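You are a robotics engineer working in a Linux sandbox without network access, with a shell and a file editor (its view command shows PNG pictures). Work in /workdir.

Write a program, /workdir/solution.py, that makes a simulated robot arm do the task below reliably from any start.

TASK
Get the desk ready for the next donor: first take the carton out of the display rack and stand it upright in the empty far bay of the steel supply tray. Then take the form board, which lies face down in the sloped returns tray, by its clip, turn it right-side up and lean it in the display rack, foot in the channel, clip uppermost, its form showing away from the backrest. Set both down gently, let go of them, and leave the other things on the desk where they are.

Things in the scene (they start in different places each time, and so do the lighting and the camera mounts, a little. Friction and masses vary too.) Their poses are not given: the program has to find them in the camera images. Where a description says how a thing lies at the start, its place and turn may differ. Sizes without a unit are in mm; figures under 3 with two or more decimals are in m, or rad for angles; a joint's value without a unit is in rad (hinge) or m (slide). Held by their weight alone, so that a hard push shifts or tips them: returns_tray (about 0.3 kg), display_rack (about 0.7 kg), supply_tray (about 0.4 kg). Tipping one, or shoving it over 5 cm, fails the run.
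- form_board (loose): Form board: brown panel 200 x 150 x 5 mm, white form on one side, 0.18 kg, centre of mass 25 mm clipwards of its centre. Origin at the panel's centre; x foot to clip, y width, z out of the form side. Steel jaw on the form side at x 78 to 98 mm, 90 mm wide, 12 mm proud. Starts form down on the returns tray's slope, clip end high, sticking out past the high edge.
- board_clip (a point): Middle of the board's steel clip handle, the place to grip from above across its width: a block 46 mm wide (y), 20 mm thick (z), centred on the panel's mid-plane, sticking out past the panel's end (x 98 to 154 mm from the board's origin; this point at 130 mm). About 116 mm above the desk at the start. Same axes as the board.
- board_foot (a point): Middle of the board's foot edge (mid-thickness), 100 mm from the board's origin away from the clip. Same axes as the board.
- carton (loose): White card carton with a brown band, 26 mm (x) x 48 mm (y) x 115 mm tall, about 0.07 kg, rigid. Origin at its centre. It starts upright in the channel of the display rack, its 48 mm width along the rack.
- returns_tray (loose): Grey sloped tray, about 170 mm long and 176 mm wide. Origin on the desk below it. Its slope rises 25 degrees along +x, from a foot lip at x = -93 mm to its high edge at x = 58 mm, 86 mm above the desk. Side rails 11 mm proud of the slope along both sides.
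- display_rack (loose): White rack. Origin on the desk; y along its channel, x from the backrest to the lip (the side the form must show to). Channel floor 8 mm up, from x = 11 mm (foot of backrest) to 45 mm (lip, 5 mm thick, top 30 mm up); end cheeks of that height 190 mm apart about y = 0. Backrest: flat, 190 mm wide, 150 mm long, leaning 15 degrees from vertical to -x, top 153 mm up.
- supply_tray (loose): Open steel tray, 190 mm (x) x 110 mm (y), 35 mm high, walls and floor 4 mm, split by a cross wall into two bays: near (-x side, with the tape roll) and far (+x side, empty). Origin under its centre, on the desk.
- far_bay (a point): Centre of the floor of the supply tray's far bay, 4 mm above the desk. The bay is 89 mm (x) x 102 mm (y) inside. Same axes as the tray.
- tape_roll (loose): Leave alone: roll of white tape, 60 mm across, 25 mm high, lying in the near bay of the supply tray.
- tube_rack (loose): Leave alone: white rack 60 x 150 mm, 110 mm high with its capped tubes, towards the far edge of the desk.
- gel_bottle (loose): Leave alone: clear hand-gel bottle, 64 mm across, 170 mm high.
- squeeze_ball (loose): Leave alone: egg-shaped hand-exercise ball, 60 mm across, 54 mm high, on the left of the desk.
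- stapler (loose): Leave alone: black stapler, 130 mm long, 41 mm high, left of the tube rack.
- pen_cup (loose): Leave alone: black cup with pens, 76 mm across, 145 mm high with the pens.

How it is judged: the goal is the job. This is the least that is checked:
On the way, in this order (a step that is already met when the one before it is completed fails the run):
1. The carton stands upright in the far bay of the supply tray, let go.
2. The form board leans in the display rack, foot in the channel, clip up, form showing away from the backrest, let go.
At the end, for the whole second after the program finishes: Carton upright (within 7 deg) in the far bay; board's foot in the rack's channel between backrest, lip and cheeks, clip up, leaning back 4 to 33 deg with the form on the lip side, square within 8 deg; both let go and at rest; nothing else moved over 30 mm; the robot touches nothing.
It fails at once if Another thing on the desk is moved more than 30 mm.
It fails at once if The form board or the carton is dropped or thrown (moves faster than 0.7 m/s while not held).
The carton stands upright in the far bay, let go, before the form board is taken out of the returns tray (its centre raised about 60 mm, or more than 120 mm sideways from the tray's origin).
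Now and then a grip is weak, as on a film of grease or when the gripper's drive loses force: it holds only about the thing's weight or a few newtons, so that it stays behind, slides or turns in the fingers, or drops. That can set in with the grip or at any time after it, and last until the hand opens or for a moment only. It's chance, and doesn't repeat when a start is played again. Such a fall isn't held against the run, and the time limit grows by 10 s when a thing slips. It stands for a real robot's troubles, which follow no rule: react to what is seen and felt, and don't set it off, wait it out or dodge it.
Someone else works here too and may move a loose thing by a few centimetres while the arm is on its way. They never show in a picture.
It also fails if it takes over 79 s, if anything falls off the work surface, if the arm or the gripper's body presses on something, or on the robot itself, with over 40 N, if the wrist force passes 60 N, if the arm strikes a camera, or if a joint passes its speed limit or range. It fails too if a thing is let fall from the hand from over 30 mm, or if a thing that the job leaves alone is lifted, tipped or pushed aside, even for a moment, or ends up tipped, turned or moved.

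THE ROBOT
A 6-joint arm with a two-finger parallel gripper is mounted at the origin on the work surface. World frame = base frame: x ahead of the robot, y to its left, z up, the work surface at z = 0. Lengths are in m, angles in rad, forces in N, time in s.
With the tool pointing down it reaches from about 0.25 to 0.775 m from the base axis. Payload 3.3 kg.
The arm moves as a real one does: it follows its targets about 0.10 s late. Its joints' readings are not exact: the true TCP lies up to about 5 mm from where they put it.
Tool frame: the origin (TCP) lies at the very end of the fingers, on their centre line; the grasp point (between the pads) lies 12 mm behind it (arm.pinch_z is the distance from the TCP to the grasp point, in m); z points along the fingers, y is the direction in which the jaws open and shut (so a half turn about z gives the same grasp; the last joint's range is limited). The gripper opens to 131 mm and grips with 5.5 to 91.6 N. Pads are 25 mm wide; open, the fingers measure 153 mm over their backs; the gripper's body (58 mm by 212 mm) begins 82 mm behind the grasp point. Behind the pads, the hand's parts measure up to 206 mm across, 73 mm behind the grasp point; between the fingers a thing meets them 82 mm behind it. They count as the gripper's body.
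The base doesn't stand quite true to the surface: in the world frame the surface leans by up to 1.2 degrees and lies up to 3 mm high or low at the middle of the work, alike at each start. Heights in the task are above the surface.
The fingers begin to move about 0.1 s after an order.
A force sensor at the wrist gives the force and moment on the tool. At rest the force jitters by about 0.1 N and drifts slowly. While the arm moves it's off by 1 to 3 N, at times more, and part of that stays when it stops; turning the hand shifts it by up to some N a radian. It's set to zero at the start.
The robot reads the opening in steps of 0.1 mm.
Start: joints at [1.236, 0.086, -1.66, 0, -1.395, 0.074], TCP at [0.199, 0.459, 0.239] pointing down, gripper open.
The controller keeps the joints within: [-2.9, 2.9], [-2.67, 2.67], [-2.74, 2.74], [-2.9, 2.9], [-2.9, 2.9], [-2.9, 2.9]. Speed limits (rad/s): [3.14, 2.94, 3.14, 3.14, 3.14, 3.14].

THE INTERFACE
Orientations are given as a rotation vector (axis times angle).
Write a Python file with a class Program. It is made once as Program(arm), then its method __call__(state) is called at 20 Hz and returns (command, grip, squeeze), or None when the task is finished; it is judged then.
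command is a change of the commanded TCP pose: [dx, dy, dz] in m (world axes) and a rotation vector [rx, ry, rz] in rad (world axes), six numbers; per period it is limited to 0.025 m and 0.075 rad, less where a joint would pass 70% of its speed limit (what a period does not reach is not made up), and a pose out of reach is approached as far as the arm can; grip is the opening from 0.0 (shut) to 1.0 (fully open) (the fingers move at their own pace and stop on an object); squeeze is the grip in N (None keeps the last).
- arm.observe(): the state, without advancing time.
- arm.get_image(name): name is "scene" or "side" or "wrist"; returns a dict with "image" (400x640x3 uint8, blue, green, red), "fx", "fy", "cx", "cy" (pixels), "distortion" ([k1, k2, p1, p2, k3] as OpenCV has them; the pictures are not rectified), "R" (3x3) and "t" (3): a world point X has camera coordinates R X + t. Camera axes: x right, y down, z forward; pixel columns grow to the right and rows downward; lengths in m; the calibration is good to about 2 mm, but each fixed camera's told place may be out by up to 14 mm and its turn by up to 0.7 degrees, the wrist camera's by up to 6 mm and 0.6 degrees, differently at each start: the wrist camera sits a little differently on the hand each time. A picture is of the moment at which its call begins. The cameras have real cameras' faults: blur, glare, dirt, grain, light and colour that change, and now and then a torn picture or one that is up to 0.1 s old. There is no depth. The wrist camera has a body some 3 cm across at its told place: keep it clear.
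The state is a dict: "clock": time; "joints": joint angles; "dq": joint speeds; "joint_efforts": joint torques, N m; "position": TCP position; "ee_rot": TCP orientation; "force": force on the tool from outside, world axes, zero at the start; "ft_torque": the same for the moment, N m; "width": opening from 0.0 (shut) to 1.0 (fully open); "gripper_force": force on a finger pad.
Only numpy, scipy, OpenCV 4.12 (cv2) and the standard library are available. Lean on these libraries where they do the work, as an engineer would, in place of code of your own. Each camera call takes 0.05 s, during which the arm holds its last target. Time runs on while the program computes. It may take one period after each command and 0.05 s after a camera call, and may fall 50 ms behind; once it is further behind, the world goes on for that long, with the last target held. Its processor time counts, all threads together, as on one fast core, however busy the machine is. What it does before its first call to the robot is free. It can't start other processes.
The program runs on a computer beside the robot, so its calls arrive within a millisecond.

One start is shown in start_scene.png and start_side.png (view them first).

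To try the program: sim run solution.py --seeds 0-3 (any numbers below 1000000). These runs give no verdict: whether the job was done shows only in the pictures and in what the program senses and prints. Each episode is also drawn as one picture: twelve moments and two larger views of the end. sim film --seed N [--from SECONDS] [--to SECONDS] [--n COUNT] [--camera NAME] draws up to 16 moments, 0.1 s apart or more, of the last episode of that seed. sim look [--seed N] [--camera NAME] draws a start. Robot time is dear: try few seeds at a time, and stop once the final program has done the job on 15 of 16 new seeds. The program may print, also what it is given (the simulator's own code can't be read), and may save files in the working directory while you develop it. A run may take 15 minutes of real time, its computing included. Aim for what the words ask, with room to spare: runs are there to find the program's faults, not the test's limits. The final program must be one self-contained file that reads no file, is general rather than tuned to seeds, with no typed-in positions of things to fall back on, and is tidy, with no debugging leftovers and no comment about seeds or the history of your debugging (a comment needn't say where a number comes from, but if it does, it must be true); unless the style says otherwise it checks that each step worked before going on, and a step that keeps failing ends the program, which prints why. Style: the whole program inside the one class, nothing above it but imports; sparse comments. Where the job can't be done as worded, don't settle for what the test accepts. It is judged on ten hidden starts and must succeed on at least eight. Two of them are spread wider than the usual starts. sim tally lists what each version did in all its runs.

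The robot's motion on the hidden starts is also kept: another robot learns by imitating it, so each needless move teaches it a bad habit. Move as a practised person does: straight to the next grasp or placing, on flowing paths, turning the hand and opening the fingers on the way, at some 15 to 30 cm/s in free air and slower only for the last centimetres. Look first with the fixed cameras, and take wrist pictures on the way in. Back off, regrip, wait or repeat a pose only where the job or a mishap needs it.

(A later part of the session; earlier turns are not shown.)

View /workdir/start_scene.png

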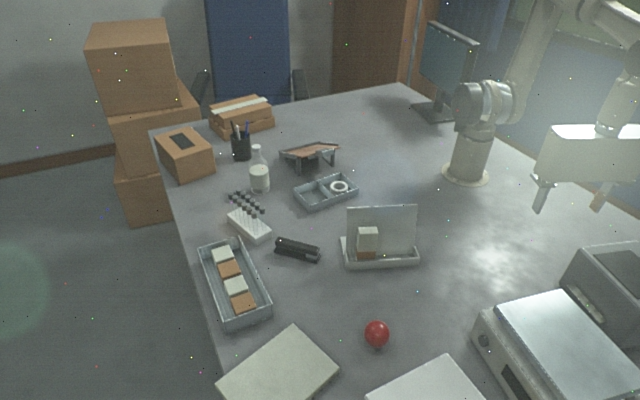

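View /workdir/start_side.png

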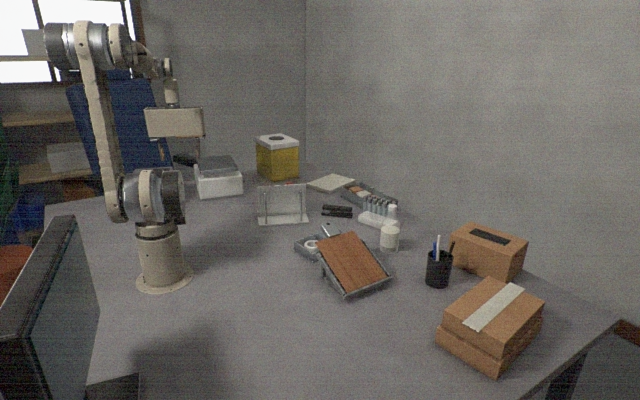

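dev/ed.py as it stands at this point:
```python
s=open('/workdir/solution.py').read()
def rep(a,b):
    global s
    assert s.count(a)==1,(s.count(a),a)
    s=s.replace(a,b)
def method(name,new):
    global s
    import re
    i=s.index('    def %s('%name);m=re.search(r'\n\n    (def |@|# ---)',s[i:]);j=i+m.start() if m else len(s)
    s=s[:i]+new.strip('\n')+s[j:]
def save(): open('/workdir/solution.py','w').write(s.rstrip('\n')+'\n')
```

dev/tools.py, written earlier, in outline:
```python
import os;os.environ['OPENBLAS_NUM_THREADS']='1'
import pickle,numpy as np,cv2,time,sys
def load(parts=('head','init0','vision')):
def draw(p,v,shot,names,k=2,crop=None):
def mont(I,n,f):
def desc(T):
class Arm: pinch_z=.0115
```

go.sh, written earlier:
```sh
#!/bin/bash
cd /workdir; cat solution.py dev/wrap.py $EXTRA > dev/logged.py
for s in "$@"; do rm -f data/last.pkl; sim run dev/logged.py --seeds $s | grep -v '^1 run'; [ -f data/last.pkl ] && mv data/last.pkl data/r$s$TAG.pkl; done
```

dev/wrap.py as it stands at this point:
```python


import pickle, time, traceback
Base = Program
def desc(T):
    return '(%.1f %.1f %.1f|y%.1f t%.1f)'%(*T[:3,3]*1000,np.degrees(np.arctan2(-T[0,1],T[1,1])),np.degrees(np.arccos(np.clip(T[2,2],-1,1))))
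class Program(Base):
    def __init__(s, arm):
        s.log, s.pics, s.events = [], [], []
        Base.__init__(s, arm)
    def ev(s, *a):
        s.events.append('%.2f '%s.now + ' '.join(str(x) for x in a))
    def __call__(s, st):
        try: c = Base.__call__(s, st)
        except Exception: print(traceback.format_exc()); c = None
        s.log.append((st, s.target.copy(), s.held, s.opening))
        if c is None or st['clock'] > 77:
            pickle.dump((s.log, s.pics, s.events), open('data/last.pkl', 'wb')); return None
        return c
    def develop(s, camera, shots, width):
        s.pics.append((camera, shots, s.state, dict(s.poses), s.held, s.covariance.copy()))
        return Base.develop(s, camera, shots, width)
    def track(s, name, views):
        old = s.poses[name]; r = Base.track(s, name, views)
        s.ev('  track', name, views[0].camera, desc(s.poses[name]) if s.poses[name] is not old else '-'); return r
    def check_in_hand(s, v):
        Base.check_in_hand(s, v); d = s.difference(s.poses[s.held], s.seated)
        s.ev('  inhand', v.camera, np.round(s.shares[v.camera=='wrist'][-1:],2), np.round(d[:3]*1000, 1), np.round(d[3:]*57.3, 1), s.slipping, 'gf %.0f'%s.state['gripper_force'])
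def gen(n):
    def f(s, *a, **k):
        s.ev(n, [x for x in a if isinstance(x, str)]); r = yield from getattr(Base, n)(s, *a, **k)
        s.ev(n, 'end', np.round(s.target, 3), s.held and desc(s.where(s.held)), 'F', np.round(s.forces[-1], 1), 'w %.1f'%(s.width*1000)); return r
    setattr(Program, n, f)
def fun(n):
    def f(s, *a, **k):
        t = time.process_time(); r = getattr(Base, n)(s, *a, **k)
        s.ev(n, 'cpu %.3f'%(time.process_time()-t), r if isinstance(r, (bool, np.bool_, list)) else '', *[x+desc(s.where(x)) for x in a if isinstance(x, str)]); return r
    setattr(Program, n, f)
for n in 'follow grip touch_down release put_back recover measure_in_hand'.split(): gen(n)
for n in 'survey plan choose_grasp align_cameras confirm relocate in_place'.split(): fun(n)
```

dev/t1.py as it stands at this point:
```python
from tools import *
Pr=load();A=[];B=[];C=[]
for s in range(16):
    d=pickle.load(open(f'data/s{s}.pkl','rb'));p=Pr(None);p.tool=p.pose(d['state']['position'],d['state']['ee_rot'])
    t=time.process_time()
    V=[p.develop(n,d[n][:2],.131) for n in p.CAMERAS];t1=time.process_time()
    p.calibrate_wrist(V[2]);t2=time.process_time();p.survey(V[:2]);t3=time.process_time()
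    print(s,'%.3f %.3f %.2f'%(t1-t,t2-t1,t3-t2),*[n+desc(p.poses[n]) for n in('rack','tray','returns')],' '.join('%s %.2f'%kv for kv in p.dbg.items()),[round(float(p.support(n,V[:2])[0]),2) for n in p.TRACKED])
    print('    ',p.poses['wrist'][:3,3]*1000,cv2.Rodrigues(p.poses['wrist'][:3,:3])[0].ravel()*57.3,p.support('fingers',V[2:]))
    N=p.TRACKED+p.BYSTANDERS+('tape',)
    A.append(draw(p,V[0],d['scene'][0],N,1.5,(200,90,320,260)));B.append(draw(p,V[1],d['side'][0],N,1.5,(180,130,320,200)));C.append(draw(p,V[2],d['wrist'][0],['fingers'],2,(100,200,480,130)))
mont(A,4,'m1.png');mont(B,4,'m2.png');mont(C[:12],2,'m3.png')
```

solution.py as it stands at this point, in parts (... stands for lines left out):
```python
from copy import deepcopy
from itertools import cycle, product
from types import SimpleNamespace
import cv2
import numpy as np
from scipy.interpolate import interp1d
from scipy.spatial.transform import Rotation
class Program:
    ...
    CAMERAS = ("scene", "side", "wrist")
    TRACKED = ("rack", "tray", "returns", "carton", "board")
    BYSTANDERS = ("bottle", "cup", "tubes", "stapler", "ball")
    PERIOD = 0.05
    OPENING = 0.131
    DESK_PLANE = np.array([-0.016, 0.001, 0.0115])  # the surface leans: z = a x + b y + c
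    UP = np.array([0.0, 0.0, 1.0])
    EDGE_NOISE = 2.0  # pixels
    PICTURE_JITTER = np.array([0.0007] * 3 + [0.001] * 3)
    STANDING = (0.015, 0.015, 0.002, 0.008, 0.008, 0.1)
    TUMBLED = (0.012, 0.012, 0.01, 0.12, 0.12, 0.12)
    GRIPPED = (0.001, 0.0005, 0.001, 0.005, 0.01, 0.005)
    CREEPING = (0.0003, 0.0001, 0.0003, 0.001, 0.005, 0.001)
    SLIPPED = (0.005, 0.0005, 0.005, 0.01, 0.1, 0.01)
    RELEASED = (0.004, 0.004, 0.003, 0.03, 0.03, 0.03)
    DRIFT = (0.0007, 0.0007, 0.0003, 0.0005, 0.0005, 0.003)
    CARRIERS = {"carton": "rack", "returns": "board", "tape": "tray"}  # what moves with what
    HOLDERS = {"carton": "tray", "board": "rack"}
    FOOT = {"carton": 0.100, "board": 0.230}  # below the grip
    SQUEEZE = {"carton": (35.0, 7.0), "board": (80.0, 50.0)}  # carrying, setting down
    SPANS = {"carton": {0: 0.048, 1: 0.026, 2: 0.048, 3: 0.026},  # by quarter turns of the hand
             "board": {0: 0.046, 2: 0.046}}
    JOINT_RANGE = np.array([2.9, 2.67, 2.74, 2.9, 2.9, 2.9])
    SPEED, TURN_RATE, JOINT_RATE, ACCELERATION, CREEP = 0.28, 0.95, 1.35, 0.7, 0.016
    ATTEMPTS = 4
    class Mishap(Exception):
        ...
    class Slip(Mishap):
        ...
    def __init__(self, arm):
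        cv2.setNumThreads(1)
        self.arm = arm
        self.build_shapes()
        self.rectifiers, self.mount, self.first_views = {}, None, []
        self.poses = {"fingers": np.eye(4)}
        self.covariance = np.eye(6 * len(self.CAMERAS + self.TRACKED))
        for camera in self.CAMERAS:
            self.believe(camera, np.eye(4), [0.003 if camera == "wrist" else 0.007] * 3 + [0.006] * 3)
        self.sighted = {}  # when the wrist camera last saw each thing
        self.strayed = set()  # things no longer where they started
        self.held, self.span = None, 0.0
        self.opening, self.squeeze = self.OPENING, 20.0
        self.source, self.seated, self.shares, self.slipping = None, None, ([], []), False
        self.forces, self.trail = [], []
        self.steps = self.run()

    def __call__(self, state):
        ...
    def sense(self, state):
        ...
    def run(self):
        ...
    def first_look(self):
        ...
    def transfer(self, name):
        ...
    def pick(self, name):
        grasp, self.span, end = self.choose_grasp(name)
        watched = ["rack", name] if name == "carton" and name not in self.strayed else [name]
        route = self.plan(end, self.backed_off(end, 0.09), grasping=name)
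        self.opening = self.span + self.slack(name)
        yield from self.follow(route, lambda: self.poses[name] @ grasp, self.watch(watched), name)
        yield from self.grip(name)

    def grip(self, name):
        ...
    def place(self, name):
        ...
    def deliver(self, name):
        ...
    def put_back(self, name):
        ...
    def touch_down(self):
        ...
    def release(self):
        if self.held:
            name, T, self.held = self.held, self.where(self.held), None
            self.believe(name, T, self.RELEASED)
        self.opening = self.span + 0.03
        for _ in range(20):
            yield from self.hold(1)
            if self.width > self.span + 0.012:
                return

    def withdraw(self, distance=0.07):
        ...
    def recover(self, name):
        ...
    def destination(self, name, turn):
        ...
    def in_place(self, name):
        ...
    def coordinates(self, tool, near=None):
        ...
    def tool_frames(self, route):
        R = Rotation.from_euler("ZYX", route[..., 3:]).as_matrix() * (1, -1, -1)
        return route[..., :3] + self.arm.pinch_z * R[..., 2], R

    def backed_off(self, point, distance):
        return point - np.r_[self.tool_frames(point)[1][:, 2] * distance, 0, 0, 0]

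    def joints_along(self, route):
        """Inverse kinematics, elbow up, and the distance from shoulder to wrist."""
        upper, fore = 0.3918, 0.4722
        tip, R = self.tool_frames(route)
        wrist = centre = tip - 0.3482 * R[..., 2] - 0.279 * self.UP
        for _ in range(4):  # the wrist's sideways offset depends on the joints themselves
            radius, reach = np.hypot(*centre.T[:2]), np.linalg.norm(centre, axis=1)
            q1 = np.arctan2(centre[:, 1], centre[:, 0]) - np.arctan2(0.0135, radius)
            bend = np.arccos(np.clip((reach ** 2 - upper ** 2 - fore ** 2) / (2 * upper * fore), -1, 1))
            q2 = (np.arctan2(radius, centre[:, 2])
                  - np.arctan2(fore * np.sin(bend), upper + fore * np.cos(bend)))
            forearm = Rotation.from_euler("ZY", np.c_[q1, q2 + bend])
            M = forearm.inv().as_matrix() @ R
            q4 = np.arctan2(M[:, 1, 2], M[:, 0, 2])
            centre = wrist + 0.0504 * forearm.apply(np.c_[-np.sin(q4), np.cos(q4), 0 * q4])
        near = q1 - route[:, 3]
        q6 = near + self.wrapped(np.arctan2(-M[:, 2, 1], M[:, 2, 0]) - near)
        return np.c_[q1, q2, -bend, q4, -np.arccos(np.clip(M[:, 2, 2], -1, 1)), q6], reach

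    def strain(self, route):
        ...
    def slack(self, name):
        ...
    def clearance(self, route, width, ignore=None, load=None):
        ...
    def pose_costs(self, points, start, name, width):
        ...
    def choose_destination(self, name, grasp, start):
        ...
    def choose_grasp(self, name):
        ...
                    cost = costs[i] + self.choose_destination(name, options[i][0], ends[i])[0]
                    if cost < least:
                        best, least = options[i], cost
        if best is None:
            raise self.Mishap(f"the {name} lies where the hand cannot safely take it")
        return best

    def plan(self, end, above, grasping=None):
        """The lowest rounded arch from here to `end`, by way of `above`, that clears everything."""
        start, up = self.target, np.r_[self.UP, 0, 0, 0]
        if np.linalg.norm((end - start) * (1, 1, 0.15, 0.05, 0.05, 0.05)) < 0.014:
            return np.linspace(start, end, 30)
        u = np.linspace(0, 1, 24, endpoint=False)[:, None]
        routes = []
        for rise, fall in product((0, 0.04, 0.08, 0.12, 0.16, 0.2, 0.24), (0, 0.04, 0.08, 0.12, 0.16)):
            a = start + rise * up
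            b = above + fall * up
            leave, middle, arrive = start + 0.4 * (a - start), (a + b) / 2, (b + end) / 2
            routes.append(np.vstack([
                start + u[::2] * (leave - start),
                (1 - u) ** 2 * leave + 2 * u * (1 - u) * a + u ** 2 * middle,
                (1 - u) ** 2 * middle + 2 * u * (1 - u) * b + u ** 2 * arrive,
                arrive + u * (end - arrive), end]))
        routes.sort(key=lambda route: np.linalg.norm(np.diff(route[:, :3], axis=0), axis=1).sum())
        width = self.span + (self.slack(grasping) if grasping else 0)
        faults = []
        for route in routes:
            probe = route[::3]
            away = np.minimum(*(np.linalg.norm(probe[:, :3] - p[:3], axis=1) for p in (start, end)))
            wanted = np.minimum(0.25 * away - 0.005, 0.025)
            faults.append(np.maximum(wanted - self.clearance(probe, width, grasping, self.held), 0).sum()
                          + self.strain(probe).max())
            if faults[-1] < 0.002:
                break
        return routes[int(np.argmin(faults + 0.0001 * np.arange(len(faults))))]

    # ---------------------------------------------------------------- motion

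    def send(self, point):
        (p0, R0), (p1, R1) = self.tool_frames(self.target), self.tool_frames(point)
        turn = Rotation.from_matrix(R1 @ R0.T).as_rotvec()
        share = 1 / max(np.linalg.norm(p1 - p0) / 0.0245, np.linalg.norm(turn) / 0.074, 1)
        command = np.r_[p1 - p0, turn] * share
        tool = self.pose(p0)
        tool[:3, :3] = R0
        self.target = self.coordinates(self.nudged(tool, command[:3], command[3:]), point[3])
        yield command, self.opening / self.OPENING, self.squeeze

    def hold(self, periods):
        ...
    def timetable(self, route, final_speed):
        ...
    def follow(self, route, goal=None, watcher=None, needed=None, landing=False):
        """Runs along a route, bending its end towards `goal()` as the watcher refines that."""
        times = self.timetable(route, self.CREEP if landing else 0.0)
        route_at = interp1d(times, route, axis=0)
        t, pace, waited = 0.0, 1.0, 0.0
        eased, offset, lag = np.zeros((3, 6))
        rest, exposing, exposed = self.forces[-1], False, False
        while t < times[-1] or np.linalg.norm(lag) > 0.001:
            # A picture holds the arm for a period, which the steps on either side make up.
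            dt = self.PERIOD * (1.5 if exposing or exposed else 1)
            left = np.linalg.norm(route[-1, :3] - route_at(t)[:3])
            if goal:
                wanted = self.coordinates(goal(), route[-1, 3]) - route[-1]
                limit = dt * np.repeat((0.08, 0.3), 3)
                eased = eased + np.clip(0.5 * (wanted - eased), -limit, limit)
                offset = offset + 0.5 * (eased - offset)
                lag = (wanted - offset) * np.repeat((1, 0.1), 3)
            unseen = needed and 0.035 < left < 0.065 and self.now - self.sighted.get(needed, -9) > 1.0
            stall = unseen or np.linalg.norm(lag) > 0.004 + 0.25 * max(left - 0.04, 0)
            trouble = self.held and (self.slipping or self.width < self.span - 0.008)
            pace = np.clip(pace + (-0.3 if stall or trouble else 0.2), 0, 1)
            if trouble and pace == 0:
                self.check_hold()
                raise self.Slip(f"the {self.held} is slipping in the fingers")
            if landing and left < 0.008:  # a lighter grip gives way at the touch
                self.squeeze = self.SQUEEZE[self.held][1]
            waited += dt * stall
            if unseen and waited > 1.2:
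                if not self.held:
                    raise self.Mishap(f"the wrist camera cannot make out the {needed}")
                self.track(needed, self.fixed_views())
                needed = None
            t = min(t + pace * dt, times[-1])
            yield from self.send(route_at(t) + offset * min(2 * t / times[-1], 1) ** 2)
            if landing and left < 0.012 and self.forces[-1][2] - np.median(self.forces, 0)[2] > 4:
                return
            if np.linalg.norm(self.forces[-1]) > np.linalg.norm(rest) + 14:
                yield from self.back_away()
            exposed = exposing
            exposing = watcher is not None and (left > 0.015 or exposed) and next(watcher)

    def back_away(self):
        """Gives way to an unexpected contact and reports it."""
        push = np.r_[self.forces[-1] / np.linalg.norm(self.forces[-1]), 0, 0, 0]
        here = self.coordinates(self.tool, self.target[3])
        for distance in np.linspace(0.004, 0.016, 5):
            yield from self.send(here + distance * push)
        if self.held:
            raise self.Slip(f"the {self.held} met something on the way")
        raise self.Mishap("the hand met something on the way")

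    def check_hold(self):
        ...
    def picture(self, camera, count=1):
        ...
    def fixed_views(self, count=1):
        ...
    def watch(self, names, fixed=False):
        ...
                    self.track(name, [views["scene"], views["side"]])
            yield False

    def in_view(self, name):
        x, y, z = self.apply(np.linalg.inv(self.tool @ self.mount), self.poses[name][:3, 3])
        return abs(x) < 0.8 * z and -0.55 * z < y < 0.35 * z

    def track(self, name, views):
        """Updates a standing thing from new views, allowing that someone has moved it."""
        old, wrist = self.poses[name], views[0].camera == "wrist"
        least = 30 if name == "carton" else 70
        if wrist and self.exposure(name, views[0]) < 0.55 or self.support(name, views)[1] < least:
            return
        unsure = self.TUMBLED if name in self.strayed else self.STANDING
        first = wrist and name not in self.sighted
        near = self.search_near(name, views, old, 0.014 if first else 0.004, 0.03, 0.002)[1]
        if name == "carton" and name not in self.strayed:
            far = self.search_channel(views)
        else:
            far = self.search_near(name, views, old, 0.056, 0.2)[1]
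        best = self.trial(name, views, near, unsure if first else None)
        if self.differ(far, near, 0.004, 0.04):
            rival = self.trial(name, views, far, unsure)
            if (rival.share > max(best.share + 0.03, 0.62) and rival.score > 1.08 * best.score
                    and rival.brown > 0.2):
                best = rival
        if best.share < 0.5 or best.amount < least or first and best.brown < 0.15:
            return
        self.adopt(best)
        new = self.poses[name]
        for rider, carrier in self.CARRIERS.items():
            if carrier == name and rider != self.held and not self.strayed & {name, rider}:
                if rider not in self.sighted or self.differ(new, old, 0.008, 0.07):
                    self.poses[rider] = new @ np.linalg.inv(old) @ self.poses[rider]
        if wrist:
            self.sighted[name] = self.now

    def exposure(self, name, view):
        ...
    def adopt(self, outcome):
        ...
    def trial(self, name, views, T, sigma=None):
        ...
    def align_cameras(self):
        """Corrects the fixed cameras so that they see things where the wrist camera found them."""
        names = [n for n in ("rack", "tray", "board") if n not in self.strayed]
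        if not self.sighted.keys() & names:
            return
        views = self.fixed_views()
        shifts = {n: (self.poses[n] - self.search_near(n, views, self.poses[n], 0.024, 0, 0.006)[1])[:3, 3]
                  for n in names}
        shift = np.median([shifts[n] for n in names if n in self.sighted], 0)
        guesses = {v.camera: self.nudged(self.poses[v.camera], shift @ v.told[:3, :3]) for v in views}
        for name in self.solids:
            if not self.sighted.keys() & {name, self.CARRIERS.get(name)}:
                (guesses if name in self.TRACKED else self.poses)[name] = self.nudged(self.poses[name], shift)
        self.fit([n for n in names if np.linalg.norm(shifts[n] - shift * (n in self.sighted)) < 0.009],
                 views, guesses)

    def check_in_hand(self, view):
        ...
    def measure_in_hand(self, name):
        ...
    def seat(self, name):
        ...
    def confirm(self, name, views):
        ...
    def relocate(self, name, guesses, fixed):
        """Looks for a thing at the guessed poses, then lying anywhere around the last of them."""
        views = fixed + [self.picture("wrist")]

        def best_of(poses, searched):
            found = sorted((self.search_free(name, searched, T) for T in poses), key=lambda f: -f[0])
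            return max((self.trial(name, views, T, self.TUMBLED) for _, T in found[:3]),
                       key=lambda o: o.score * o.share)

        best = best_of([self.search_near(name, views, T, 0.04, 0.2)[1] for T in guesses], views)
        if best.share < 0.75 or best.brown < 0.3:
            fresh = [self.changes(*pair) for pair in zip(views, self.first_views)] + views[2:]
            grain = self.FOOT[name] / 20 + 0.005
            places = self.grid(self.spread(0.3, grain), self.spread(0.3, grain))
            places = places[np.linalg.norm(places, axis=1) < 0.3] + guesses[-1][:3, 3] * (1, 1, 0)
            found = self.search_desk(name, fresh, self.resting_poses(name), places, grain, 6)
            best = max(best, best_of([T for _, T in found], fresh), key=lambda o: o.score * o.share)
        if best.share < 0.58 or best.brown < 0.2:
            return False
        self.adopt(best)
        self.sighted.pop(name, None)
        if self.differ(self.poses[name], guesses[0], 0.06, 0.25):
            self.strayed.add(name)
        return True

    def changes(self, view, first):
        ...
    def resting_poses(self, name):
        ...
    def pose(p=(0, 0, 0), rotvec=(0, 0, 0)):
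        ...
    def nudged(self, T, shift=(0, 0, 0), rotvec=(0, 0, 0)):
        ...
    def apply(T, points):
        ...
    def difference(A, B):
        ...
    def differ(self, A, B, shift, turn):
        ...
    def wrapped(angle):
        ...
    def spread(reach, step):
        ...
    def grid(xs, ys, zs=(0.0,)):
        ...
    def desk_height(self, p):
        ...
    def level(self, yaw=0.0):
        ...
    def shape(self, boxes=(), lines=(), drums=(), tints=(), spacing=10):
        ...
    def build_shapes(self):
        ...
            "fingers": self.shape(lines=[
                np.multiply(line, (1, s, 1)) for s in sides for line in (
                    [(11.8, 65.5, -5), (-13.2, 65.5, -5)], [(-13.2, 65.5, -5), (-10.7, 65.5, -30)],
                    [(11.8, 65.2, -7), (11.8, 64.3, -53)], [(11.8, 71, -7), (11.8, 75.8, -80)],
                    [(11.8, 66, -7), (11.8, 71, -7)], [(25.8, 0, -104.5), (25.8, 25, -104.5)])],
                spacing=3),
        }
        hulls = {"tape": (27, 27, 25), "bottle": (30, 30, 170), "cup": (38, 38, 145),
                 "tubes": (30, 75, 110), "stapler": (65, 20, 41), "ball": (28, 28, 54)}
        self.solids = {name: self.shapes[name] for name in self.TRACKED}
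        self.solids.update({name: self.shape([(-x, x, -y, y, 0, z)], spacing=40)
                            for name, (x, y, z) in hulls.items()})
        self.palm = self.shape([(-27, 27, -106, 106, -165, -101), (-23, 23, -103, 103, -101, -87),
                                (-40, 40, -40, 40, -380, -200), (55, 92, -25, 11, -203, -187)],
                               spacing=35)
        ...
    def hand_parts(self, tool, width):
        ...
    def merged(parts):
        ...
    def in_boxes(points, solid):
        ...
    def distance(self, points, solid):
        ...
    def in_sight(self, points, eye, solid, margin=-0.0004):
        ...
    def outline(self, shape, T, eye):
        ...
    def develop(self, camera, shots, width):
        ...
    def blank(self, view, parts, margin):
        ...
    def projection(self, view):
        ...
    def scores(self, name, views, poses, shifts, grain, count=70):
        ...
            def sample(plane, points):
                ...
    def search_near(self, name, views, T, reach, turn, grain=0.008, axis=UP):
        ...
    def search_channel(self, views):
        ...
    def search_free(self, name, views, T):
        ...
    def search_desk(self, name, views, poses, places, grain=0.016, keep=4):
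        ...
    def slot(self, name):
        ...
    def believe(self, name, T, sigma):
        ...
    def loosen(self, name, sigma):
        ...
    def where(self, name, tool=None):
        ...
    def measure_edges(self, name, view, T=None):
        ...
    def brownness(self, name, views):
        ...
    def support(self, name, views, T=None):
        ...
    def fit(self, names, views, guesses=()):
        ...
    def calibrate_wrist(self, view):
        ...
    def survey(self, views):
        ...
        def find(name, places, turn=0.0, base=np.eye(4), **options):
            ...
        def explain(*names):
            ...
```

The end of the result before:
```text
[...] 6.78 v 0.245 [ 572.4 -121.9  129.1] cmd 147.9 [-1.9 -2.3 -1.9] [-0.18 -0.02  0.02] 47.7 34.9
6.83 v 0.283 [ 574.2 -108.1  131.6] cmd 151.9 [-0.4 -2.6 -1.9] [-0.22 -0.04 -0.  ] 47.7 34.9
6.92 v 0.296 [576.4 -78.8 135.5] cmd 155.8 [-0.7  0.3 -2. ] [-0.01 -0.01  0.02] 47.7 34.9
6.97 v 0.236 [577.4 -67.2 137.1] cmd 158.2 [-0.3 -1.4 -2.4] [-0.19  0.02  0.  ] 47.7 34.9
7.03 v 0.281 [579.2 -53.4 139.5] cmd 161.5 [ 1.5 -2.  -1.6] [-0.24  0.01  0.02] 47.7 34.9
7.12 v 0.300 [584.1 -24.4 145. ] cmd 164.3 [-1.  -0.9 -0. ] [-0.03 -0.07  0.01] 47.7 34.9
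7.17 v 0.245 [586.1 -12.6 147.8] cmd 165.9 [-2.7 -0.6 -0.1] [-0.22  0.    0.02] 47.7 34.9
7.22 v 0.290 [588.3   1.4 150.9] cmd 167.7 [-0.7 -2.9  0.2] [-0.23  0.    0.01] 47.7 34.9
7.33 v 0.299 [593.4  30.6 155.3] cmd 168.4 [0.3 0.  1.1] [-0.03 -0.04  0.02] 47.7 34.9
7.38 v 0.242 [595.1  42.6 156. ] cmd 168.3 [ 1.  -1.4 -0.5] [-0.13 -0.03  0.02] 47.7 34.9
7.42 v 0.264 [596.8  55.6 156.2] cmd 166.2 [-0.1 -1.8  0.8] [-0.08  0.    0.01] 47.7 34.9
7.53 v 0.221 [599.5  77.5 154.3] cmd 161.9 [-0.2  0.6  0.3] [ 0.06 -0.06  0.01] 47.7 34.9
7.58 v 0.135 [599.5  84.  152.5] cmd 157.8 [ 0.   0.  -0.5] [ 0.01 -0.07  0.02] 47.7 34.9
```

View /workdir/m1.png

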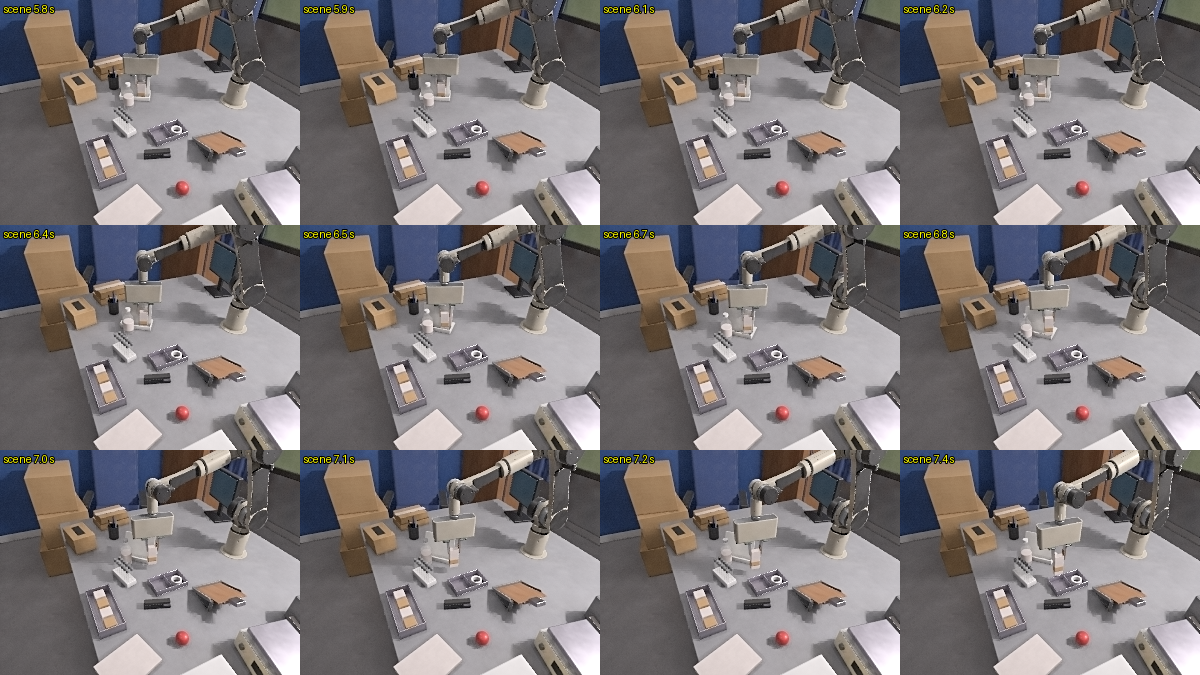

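```bash
cd /workdir/dev; python3 - <<'E'
from ed import *
method('plan','''
    def plan(self, end, above, grasping=None):
        """The lowest rounded arch from here to `end`, by way of `above`, that clears everything."""
        start, up = self.target, np.r_[self.UP, 0, 0, 0]
        width = self.span + (self.slack(grasping) if grasping else 0)
        hemmed_in = self.clearance(start[None], self.width, load=self.held)[0] < 0.025
        clear = start + 0.035 * hemmed_in * up
        u = np.linspace(0, 1, 24, endpoint=False)[:, None]
        routes = []
        for rise, fall in product((0.03 * hemmed_in, 0.06, 0.1, 0.14, 0.18, 0.22),
                                  (0, 0.04, 0.08, 0.12, 0.16)):
            a, b = clear + rise * up, above + fall * up
            leave, middle, arrive = clear + 0.3 * rise * up, (a + b) / 2, (b + end) / 2
            route = np.vstack([
                start + u[::2] * (leave - start),
                (1 - u) ** 2 * leave + 2 * u * (1 - u) * a + u ** 2 * middle,
                (1 - u) ** 2 * middle + 2 * u * (1 - u) * b + u ** 2 * arrive,
                arrive + u * (end - arrive), end])
            lengths = np.linalg.norm(np.diff(route[:, :3], axis=0), axis=1)
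            routes.append((route, np.r_[0, np.cumsum(lengths + 1e-9)]))
        best, least = None, np.inf
        for route, along in sorted(routes, key=lambda r: r[1][-1]):
            for spacing in (0.05, 0.012):
                probe = interp1d(along, route, axis=0)(np.arange(0, along[-1], spacing))
                away = np.minimum(*(np.linalg.norm(probe[:, :3] - p[:3], axis=1) for p in (start, end)))
                lack = (np.minimum(0.25 * away - 0.007, 0.028)
                        - self.clearance(probe, width, grasping, self.held))
                fault = lack[away > 0.01].max(initial=0) + 0.5 * self.strain(probe).max()
                if fault > least - 0.001:
                    break
            else:
                best, least = route, fault
                if fault < 0.002:
                    break
        return best
''')
rep('''            if np.linalg.norm(self.forces[-1]) > np.linalg.norm(rest) + 14:
''','''            pushes = np.linalg.norm(self.forces[-3:] - rest, axis=1)
            if pushes[-1] > 10 or pushes.min() > 6.5:
''')
rep('self.now - self.sighted.get(needed, -9) > 1.0','self.now - self.seen.get(needed, -9) > 1.0')
rep('''        self.sighted = {}  # when the wrist camera last saw each thing
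''','''        self.seen = {}  # when each thing was last seen
        self.sighted = set()  # things that the wrist camera has seen
''')
rep('''        if wrist:
            self.sighted[name] = self.now''','''        self.seen[name] = self.now
        if wrist:
            self.sighted.add(name)''')
rep('self.sighted.keys() & names','self.sighted & set(names)');rep('self.sighted.keys() & {','self.sighted & {');rep('self.sighted.pop(name, None)','self.sighted.discard(name)')
rep('''                if not self.held:
                    raise self.Mishap(f"the wrist camera cannot make out the {needed}")
                self.track(needed, self.fixed_views())
                needed = None
''','''                if self.held:
                    self.track(needed, self.fixed_views(2), reach=0.12)
                if self.now - self.seen.get(needed, -9) > 1.0:
                    raise self.Mishap(f"the cameras cannot make out the {needed}")
                needed = None
''')
rep('def track(self, name, views):','def track(self, name, views, reach=0.056):');rep('old, 0.056, 0.2)','old, reach, 4 * reach)')
rep('0.035 < left < 0.065','0.035 < left < 0.075')
save()
s=open('wrap.py').read()
s=s.replace("def track(s, name, views)","def track(s, name, views, **k)").replace("Base.track(s, name, views)","Base.track(s, name, views, **k)")
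open('wrap.py','w').write(s)
E
cd ..; cat > dev/t5.py <<'E'
from tools import *
import copy,glob
from scipy.interpolate import interp1d
for f in sorted(glob.glob('data/r*.pkl')):
    L=pickle.load(open(f,'rb'))[0];F=np.array([np.linalg.norm(l[0]['force']) for l in L if l[0]['position'][2]>.26 or .13<l[0]['position'][2]<.21]);print(f,np.sort(F)[-4:])
Pr=load();rng=np.random.default_rng(0)
def rep(p,r,w,ign):
    a=np.r_[0,np.cumsum(np.linalg.norm(np.diff(r[:,:3],axis=0),axis=1)+1e-9)];s=np.arange(0,a[-1],.004);d=interp1d(a,r,axis=0)(s)
    c=p.clearance(d,w,ign,p.held);m=(s>.05)&(s<a[-1]-.06);e=(s>.012)&(s<a[-1]-.012);q,re=p.joints_along(d)
    p.target=r[-1];tip,R=p.tool_frames(r[-1]);p.tool=p.pose(tip);p.tool[:3,:3]=R
    return '| c%3.0f/%3.0f z%3.0f st%2.0f T%.1f p%3.0f'%(c[m].min()*1000,c[e].min()*1000,r[:,2].max()*1000,p.strain(d).max()*1000,p.timetable(r,0)[-1],np.degrees(r[-1,4]))
for s in range(16):
    d=pickle.load(open(f'data/s{s}.pkl','rb'));p=Pr(Arm);p.sense(d['state'])
    p.survey([p.develop(n,d[n][:2],.131) for n in p.CAMERAS[:2]]);base=dict(p.poses)
    for k in range(3):
        p.poses=dict(base);p.sense(d['state']);p.target=p.coordinates(p.tool);out=[];tm=0
        if k:
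            for g in (('rack','carton'),('returns','board')):
                M=p.nudged(p.poses[g[0]],np.r_[rng.uniform(-.05,.02),np.sign(p.poses[g[0]][1,3])*rng.uniform(0,.05),0],(0,0,rng.uniform(-.35,.35)))@np.linalg.inv(p.poses[g[0]])
                for n in g: p.poses[n]=M@p.poses[n]
        try:
          for n in ('carton','board'):
            t=time.process_time();g,p.span,end=p.choose_grasp(n);r=p.plan(end,p.backed_off(end,.09),n);tm=max(tm,time.process_time()-t);out.append(rep(p,r,p.span+.046,None))
            p.poses[n]=np.linalg.inv(g);p.held=n;p.width=p.span
            t=time.process_time();_,turn,end,ab=p.choose_destination(n,g,p.target);r=p.plan(end,ab);tm=max(tm,time.process_time()-t);out.append(rep(p,r,p.span,None)+' y%4.0f'%np.degrees(end[3]))
            p.poses[n]=p.where(n);p.held=None;p.width=.062
        except p.Mishap as e: out.append(e)
        print('%2d'%s,k,'%.2f'%tm,*out)
E
python3 dev/t5.py
```

```text
data/r0.pkl [5.0342 5.0684 5.2282 5.2586]
data/r1.pkl [4.588  5.177  5.2767 5.4501]
data/r2.pkl [4.0791 4.131  4.2881 4.8587]
data/r3.pkl [4.7157 5.1116 5.2239 6.3595]
data/r4.pkl [4.2848 4.5593 4.6164 6.1666]
data/r5.pkl [4.807  4.9717 5.5732 5.7639]
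data/r6.pkl [5.3661 5.3865 6.0552 6.2717]
 0 0 0.08 | c 39/ 23 z250 st 0 T2.0 p  0 | c 11/  2 z312 st 0 T3.0 p  0 y  82 | c 33/ 22 z188 st 0 T2.2 p 31 | c 27/  6 z420 st 0 T3.7 p-53 y  73
 0 1 0.09 | c 36/ 23 z250 st 0 T2.0 p  0 | c 11/  2 z293 st 0 T3.0 p  0 y  82 | c 31/ 22 z188 st 0 T2.1 p 31 | c 27/  6 z420 st 0 T3.8 p-53 y  54
 0 2 0.09 | c 37/ 23 z250 st 0 T1.9 p  0 | c 11/  2 z312 st 0 T3.1 p  0 y  82 | c 31/ 22 z188 st 0 T2.5 p 31 | c 25/  6 z420 st 0 T4.1 p-53 y  75
 1 0 0.08 | c 37/ 23 z250 st 0 T3.5 p  0 | c 22/  1 z182 st 0 T2.1 p -0 y  95 | c 32/ 22 z191 st24 T3.1 p 25 | c 28/  8 z423 st10 T4.0 p-59 y  66
 1 1 0.08 | c 37/ 23 z250 st 0 T3.5 p  0 | c 22/  1 z182 st 0 T2.1 p -0 y  95 | c 31/ 22 z191 st17 T3.1 p 25 | c 30/  8 z423 st 3 T4.1 p-59 y  75
 1 2 0.08 | c 35/ 23 z250 st 0 T3.6 p  0 | c 22/  1 z182 st 0 T2.3 p  1 y   5 | c 29/ 22 z188 st26 T3.2 p 31 | c 29/  8 z423 st 7 T4.1 p-53 y  48
 2 0 0.10 | c 38/ 23 z250 st 0 T2.6 p  0 | c 18/  2 z309 st 0 T3.3 p -0 y  86 | c 33/ 22 z182 st 0 T2.1 p 36 | c 29/  5 z422 st 0 T3.9 p-47 y  61
 2 1 0.10 | c 38/ 23 z250 st 0 T2.5 p  0 | c 18/  2 z309 st 0 T3.4 p -0 y  86 | c 33/ 22 z186 st 0 T2.0 p 31 | c 11/  5 z422 st 0 T4.1 p-53 y  81
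 2 2 0.09 | c 31/ 23 z250 st 0 T2.6 p  0 | c 18/  2 z309 st 0 T3.4 p -0 y  86 | c 32/ 22 z182 st 0 T2.1 p 36 | c 28/  5 z422 st 0 T4.1 p-47 y  46
 3 0 0.04 | c 35/ 23 z250 st 0 T4.2 p  0 | c 22/  3 z180 st 0 T3.0 p  0 y  77 | c 27/ 15 z190 st 0 T3.1 p 31 | c 24/  8 z294 st 0 T4.4 p-53 y  64
 3 1 0.03 | c 36/ 23 z250 st 0 T4.3 p  0 | c 22/  3 z180 st 0 T3.2 p  0 y  77 the board lies where the hand cannot safely take it
 3 2 0.04 | c 35/ 23 z250 st 0 T4.2 p  0 | c 22/  3 z180 st 0 T3.0 p  0 y  77 | c 26/ 12 z190 st 0 T3.2 p 31 | c 24/  8 z294 st 0 T4.5 p-53 y  59
 4 0 0.08 | c 37/ 23 z250 st 0 T1.8 p  0 | c 10/  1 z292 st 0 T3.2 p -0 y 101 | c 20/ 10 z187 st 0 T2.5 p 31 | c 27/  7 z419 st 0 T4.1 p-53 y  63
 4 1 0.09 | c 37/ 23 z250 st 0 T1.6 p  0 | c 10/  1 z311 st 0 T3.4 p -0 y 101 | c 27/ 22 z215 st 0 T2.9 p 31 | c 28/  7 z430 st 0 T4.5 p-53 y  74
 4 2 0.07 | c 36/ 23 z250 st 0 T1.8 p  0 | c 10/  1 z292 st 0 T3.2 p -0 y 101 | c 26/ 22 z215 st 0 T2.9 p 31 | c 25/  7 z419 st 0 T4.3 p-53 y  61
 5 0 0.05 | c 35/ 23 z250 st 0 T3.9 p  0 | c 25/ -2 z182 st 0 T2.7 p -0 y  91 | c 28/ 22 z190 st 0 T3.0 p 31 | c 23/  1 z296 st 0 T4.2 p-53 y  62
 5 1 0.04 | c 35/ 23 z250 st 0 T4.0 p  0 | c 24/ -2 z182 st 0 T2.7 p  1 y   1 | c 28/ 22 z190 st 0 T3.2 p 31 | c 24/  1 z296 st 0 T4.3 p-53 y  45
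 5 2 0.05 | c 35/ 23 z250 st 0 T4.0 p  0 | c 25/ -2 z182 st 0 T2.9 p -0 y  91 | c 28/ 22 z190 st 0 T3.2 p 31 | c  2/  1 z294 st 0 T4.5 p-53 y  56
 6 0 0.09 | c 37/ 23 z250 st 0 T2.3 p  1 | c 14/  3 z309 st 0 T3.2 p  0 y  91 | c 32/ 22 z188 st 0 T2.0 p 31 | c 28/  8 z421 st 0 T3.9 p-53 y  66
 6 1 0.08 | c 36/ 23 z250 st 0 T2.2 p  1 | c 14/  3 z309 st 0 T3.4 p  0 y  91 | c 31/ 22 z188 st 0 T2.1 p 31 | c 27/  8 z427 st 0 T4.3 p-53 y  66
 6 2 0.11 | c 37/ 23 z250 st 0 T2.3 p  1 | c 14/  3 z309 st 0 T3.3 p  0 y  91 | c 32/ 22 z188 st 0 T2.0 p 31 | c 26/  8 z421 st 0 T4.1 p-53 y  77
 7 0 0.07 | c 36/ 23 z250 st 0 T4.2 p  0 | c 20/  4 z182 st 0 T2.6 p  0 y  85 | c 29/ 22 z188 st13 T3.3 p 31 | c 27/  6 z350 st 3 T4.5 p-53 y  76
 7 1 0.13 | c 37/ 23 z250 st 0 T4.3 p  0 | c 20/  4 z182 st 0 T2.7 p  0 y  85 | c 28/ 22 z185 st27 T3.6 p 37 | c 24/  6 z352 st29 T4.8 p-48 y  85
 7 2 0.09 | c 34/ 23 z250 st 0 T4.4 p  0 | c 20/  4 z182 st 0 T2.7 p  0 y  85 | c 30/ 22 z188 st 5 T3.4 p 31 | c 27/  6 z350 st 0 T4.9 p-53 y  57
 8 0 0.08 | c 39/ 23 z250 st 0 T2.3 p  0 | c 17/  2 z296 st 0 T2.9 p  0 y  86 | c 26/ 22 z220 st 0 T3.2 p 20 | c 27/  2 z420 st 0 T4.1 p-64 y  67
 8 1 0.10 | c 40/ 23 z250 st 0 T2.0 p  0 | c 17/  2 z289 st 0 T3.1 p  0 y  86 | c 20/ 15 z215 st 0 T3.3 p 31 | c 27/  2 z426 st 0 T4.4 p-53 y  84
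 8 2 0.08 | c 39/ 23 z250 st 0 T2.2 p  0 | c 17/  2 z289 st 0 T2.9 p  0 y  86 | c 29/ 22 z186 st 0 T3.2 p 31 | c 27/  2 z420 st 0 T4.3 p-53 y  59
 9 0 0.07 | c 38/ 23 z250 st 0 T3.6 p  0 | c 19/  1 z180 st 0 T2.8 p -0 y  86 | c 26/ 22 z184 st10 T2.9 p 36 | c 23/  5 z298 st 0 T3.6 p-48 y  79
 9 1 0.07 | c 37/ 23 z250 st 0 T3.7 p  0 | c 19/  1 z180 st 0 T3.0 p -0 y  86 | c 27/ 22 z187 st24 T3.0 p 31 | c 23/  5 z295 st 0 T3.9 p-53 y  83
 9 2 0.07 | c 38/ 23 z250 st 0 T3.7 p  0 | c 18/  1 z180 st 0 T2.9 p -0 y  86 | c 27/ 22 z187 st26 T3.2 p 31 | c 24/  5 z295 st 0 T3.8 p-53 y  96
10 0 0.08 | c 37/ 23 z250 st 0 T2.4 p  0 | c 16/  1 z309 st 0 T3.2 p  0 y  85 | c 10/  8 z223 st 0 T2.4 p  8 | c 27/  6 z421 st 0 T4.0 p-76 y  73
10 1 0.08 | c 38/ 23 z250 st 0 T2.3 p  0 | c 16/  1 z309 st 0 T3.3 p  0 y  85 | c 26/ 18 z217 st 0 T2.4 p 26 | c 27/  6 z427 st 0 T4.2 p-59 y  95
10 2 0.08 | c 37/ 23 z250 st 0 T2.5 p  0 | c 16/  1 z309 st 0 T3.2 p  0 y  85 | c 26/ 17 z214 st 0 T2.4 p 31 | c 27/  6 z421 st 0 T4.2 p-53 y  62
11 0 0.08 | c 38/ 23 z250 st 0 T2.7 p  0 | c 12/  3 z311 st 0 T2.8 p  0 y  96 | c 26/ 10 z185 st 0 T2.3 p 31 | c 29/  6 z417 st 0 T3.5 p-53 y  62
11 1 0.08 | c 38/ 23 z250 st 0 T2.7 p  0 | c 12/  3 z311 st 0 T2.9 p  0 y  96 | c 33/ 22 z185 st 0 T2.2 p 31 | c 27/  6 z417 st 0 T3.6 p-53 y  54
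11 2 0.10 | c 37/ 23 z250 st 0 T2.7 p  0 | c 12/  3 z311 st 0 T2.9 p  0 y  96 | c 33/ 22 z185 st 0 T2.5 p 31 | c 28/  6 z417 st 0 T3.7 p-53 y  64
12 0 0.09 | c 35/ 23 z250 st 0 T3.9 p  0 | c 17/  5 z182 st 0 T2.5 p -0 y  90 | c 30/ 22 z191 st18 T3.0 p 25 | c 27/  5 z369 st 7 T4.1 p-59 y  62
12 1 0.10 | c 35/ 23 z250 st 0 T4.0 p  0 | c 16/  5 z182 st 0 T2.7 p -0 y  90 | c 31/ 22 z191 st15 T3.0 p 25 | c 28/  5 z423 st 0 T4.6 p-59 y  44
12 2 0.08 | c 35/ 23 z250 st 0 T3.9 p  0 | c 17/  5 z182 st 0 T2.6 p -0 y  90 | c 31/ 22 z191 st11 T3.0 p 25 | c 28/  5 z369 st 1 T4.2 p-59 y  45
13 0 0.04 | c 35/ 23 z250 st 0 T3.9 p  0 | c 20/  5 z181 st 0 T2.2 p -0 y  86 | c 27/ 22 z187 st 0 T3.0 p 31 | c 23/  7 z297 st 0 T3.7 p-53 y  59
13 1 0.03 | c 36/ 23 z250 st 0 T3.9 p  0 | c 19/  5 z181 st 0 T2.2 p -0 y  86 | c 26/ 22 z187 st 0 T3.1 p 31 | c 23/  7 z297 st 0 T3.7 p-53 y  74
13 2 0.04 | c 37/ 23 z250 st 0 T4.1 p  0 | c 20/  5 z181 st 0 T2.4 p -0 y  86 | c 27/ 22 z187 st 0 T3.2 p 31 | c 24/  7 z297 st 0 T3.9 p-53 y  70
14 0 0.07 | c 36/ 23 z250 st 0 T4.1 p  0 | c 23/ -1 z180 st 0 T3.2 p -0 y  90 | c 22/ 22 z185 st 8 T3.3 p 37 | c 23/  4 z296 st 0 T4.5 p-48 y  75
14 1 0.06 | c 36/ 23 z250 st 0 T4.2 p  0 | c 19/ -1 z225 st 0 T3.4 p -0 y  90 | c 25/ 22 z188 st31 T3.7 p 31 | c 24/  4 z296 st 4 T4.6 p-53 y  69
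14 2 0.06 | c 37/ 23 z250 st 0 T4.2 p  0 | c 23/ -1 z207 st 0 T3.5 p -0 y  90 | c 22/ 22 z185 st33 T4.0 p 37 | c 24/  4 z296 st 4 T4.8 p-48 y  82
15 0 0.09 | c 37/ 23 z250 st 0 T2.6 p  0 | c 11/ -0 z290 st 0 T2.6 p  0 y  85 | c 25/ 12 z188 st 0 T2.0 p 31 | c 29/  4 z416 st 0 T3.3 p-53 y  66
15 1 0.08 | c 38/ 23 z250 st 0 T2.7 p  0 | c 20/ -0 z290 st 0 T2.6 p  0 y  85 | c 33/ 22 z188 st 0 T2.0 p 31 | c 29/  4 z416 st 0 T3.4 p-53 y  52
15 2 0.09 | c 37/ 23 z250 st 0 T2.5 p  0 | c 20/ -0 z290 st 0 T2.7 p  0 y  85 | c 31/ 22 z188 st 0 T2.0 p 31 | c 26/  4 z416 st 0 T3.4 p-53 y  68
```

```bash
cd /workdir/dev; python3 - <<'E'
from ed import *
rep('self.plan(end, self.backed_off(end, 0.09), grasping=name)','self.plan(end, self.approach(end), grasping=name)')
rep('''    def joints_along''','''    def approach(self, point):
        """Where a grasp is entered from: above it, with the hand not yet fully tilted."""
        return (self.backed_off(point, 0.04) + np.r_[0.05 * self.UP, 0, 0, 0]) * (1, 1, 1, 1, 0.7, 1)

    def joints_along''')
rep('''"bottle": (30, 30, 170), "cup": (38, 38, 145),
                 "tubes": (30, 75, 110)''','''"bottle": (33, 33, 173), "cup": (40, 40, 148),
                 "tubes": (33, 78, 113)''')
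save()
E
cd ..; sed -i 's/p.backed_off(end,.09)/p.approach(end)/; s/out.append(e)/out+=[e,desc(p.poses["rack"]),desc(p.poses["board"])]/' dev/t5.py; python3 dev/t5.py | grep -E 'st ?[1-9]|lies'; dev/go.sh 5 7 8 10 14
```

```text
 1 0 0.08 | c 36/ 23 z250 st 0 T3.5 p  0 | c 22/  1 z182 st 0 T2.1 p -0 y  95 | c 32/ 22 z194 st 0 T2.7 p 25 | c 28/  8 z423 st10 T4.0 p-59 y  66
 1 1 0.08 | c 36/ 23 z250 st 0 T3.5 p  0 | c 22/  1 z182 st 0 T2.1 p -0 y  95 | c 32/ 22 z194 st 0 T2.8 p 25 | c 30/  8 z423 st 3 T4.1 p-59 y  75
 1 2 0.08 | c 35/ 23 z250 st 0 T3.6 p  0 | c 22/  1 z182 st 0 T2.3 p  1 y   5 | c 29/ 22 z193 st 0 T2.8 p 31 | c 29/  8 z423 st 7 T4.1 p-53 y  48
 3 1 0.03 | c 36/ 23 z250 st 0 T4.3 p  0 | c 22/  3 z180 st 0 T3.2 p  0 y  77 the board lies where the hand cannot safely take it (523.5 -428.5 2.5|82.2) (359.8 450.2 123.0|86.4)
 7 0 0.06 | c 35/ 23 z250 st 0 T4.2 p  0 | c 20/  4 z182 st 0 T2.6 p  0 y  85 | c 31/ 22 z193 st 0 T3.1 p 31 | c 27/  6 z350 st 3 T4.5 p-53 y  76
 7 1 0.11 | c 36/ 23 z250 st 0 T4.3 p  0 | c 20/  4 z182 st 0 T2.7 p  0 y  85 | c 31/ 22 z191 st 0 T3.1 p 37 | c 24/  6 z352 st29 T4.8 p-48 y  85
12 0 0.09 | c 35/ 23 z250 st 0 T3.9 p  0 | c 17/  5 z182 st 0 T2.5 p -0 y  90 | c 32/ 22 z194 st 0 T2.7 p 25 | c 27/  5 z369 st 7 T4.1 p-59 y  62
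12 2 0.06 | c 35/ 23 z250 st 0 T3.9 p  0 | c 17/  5 z182 st 0 T2.6 p -0 y  90 | c 32/ 22 z194 st 0 T2.8 p 25 | c 28/  5 z369 st 1 T4.2 p-59 y  45
14 1 0.10 | c 36/ 23 z250 st 0 T4.2 p  0 | c 19/ -1 z301 st 0 T3.7 p -0 y  90 | c 30/ 22 z193 st 0 T3.1 p 31 | c 24/  4 z296 st 4 T4.6 p-53 y  69
14 2 0.09 | c 37/ 23 z250 st 0 T4.2 p  0 | c 19/ -1 z301 st 0 T3.7 p -0 y  90 | c 30/ 22 z192 st 0 T3.3 p 37 | c 24/  4 z296 st 4 T4.8 p-48 y  82
seed 5: ran (19.72 s, 1.07 s of it while the program computed)
  peaks (forces smoothed over 0.04 s; joint_speed as a share of its limit): {'wrist_N': 4.67, 'joint_speed': 0.31}
  printed:
    Done: the carton stands in the far bay and the board leans in the rack.
seed 5 drawn, picture: /workdir/pics/film_26_5.png
seed 7: ran (21.27 s, 1.12 s of it while the program computed)
  peaks (forces smoothed over 0.04 s; joint_speed as a share of its limit): {'wrist_N': 12.5, 'joint_speed': 0.55}
  printed:
    Done: the carton stands in the far bay and the board leans in the rack.
seed 7 drawn, picture: /workdir/pics/film_27_7.png
seed 8: ran (21.52 s, 3.37 s of it while the program computed)
  peaks (forces smoothed over 0.04 s; joint_speed as a share of its limit): {'wrist_N': 9.63, 'joint_speed': 0.45}
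  printed:
    Done: the carton stands in the far bay and the board leans in the rack.
seed 8 drawn, picture: /workdir/pics/film_28_8.png
seed 10: ran (22.79 s, 1.39 s of it while the program computed)
  peaks (forces smoothed over 0.04 s; joint_speed as a share of its limit): {'wrist_N': 9.47, 'joint_speed': 0.22}
  printed:
    11.1 s: the cameras cannot make out the board.
    14.1 s: the cameras cannot make out the board.
    17.1 s: the cameras cannot make out the board.
    20.0 s: the cameras cannot make out the board.
    Stopped: the board is not in its place after 4 attempts.
seed 10 drawn, picture: /workdir/pics/film_29_10.png
seed 14: stopped at 21.36 s: the arm or the gripper's body pressed on something with over 40 N (21.36 s, 1.42 s of it while the program computed)
  peaks (forces smoothed over 0.04 s; joint_speed as a share of its limit): {'wrist_N': 44.52, 'joint_speed': 0.5}
  printed:
    14.3 s: the board is slipping in the fingers.
    16.8 s: put the board back for a new grip.
seed 14 drawn, picture: /workdir/pics/film_30_14.png
```

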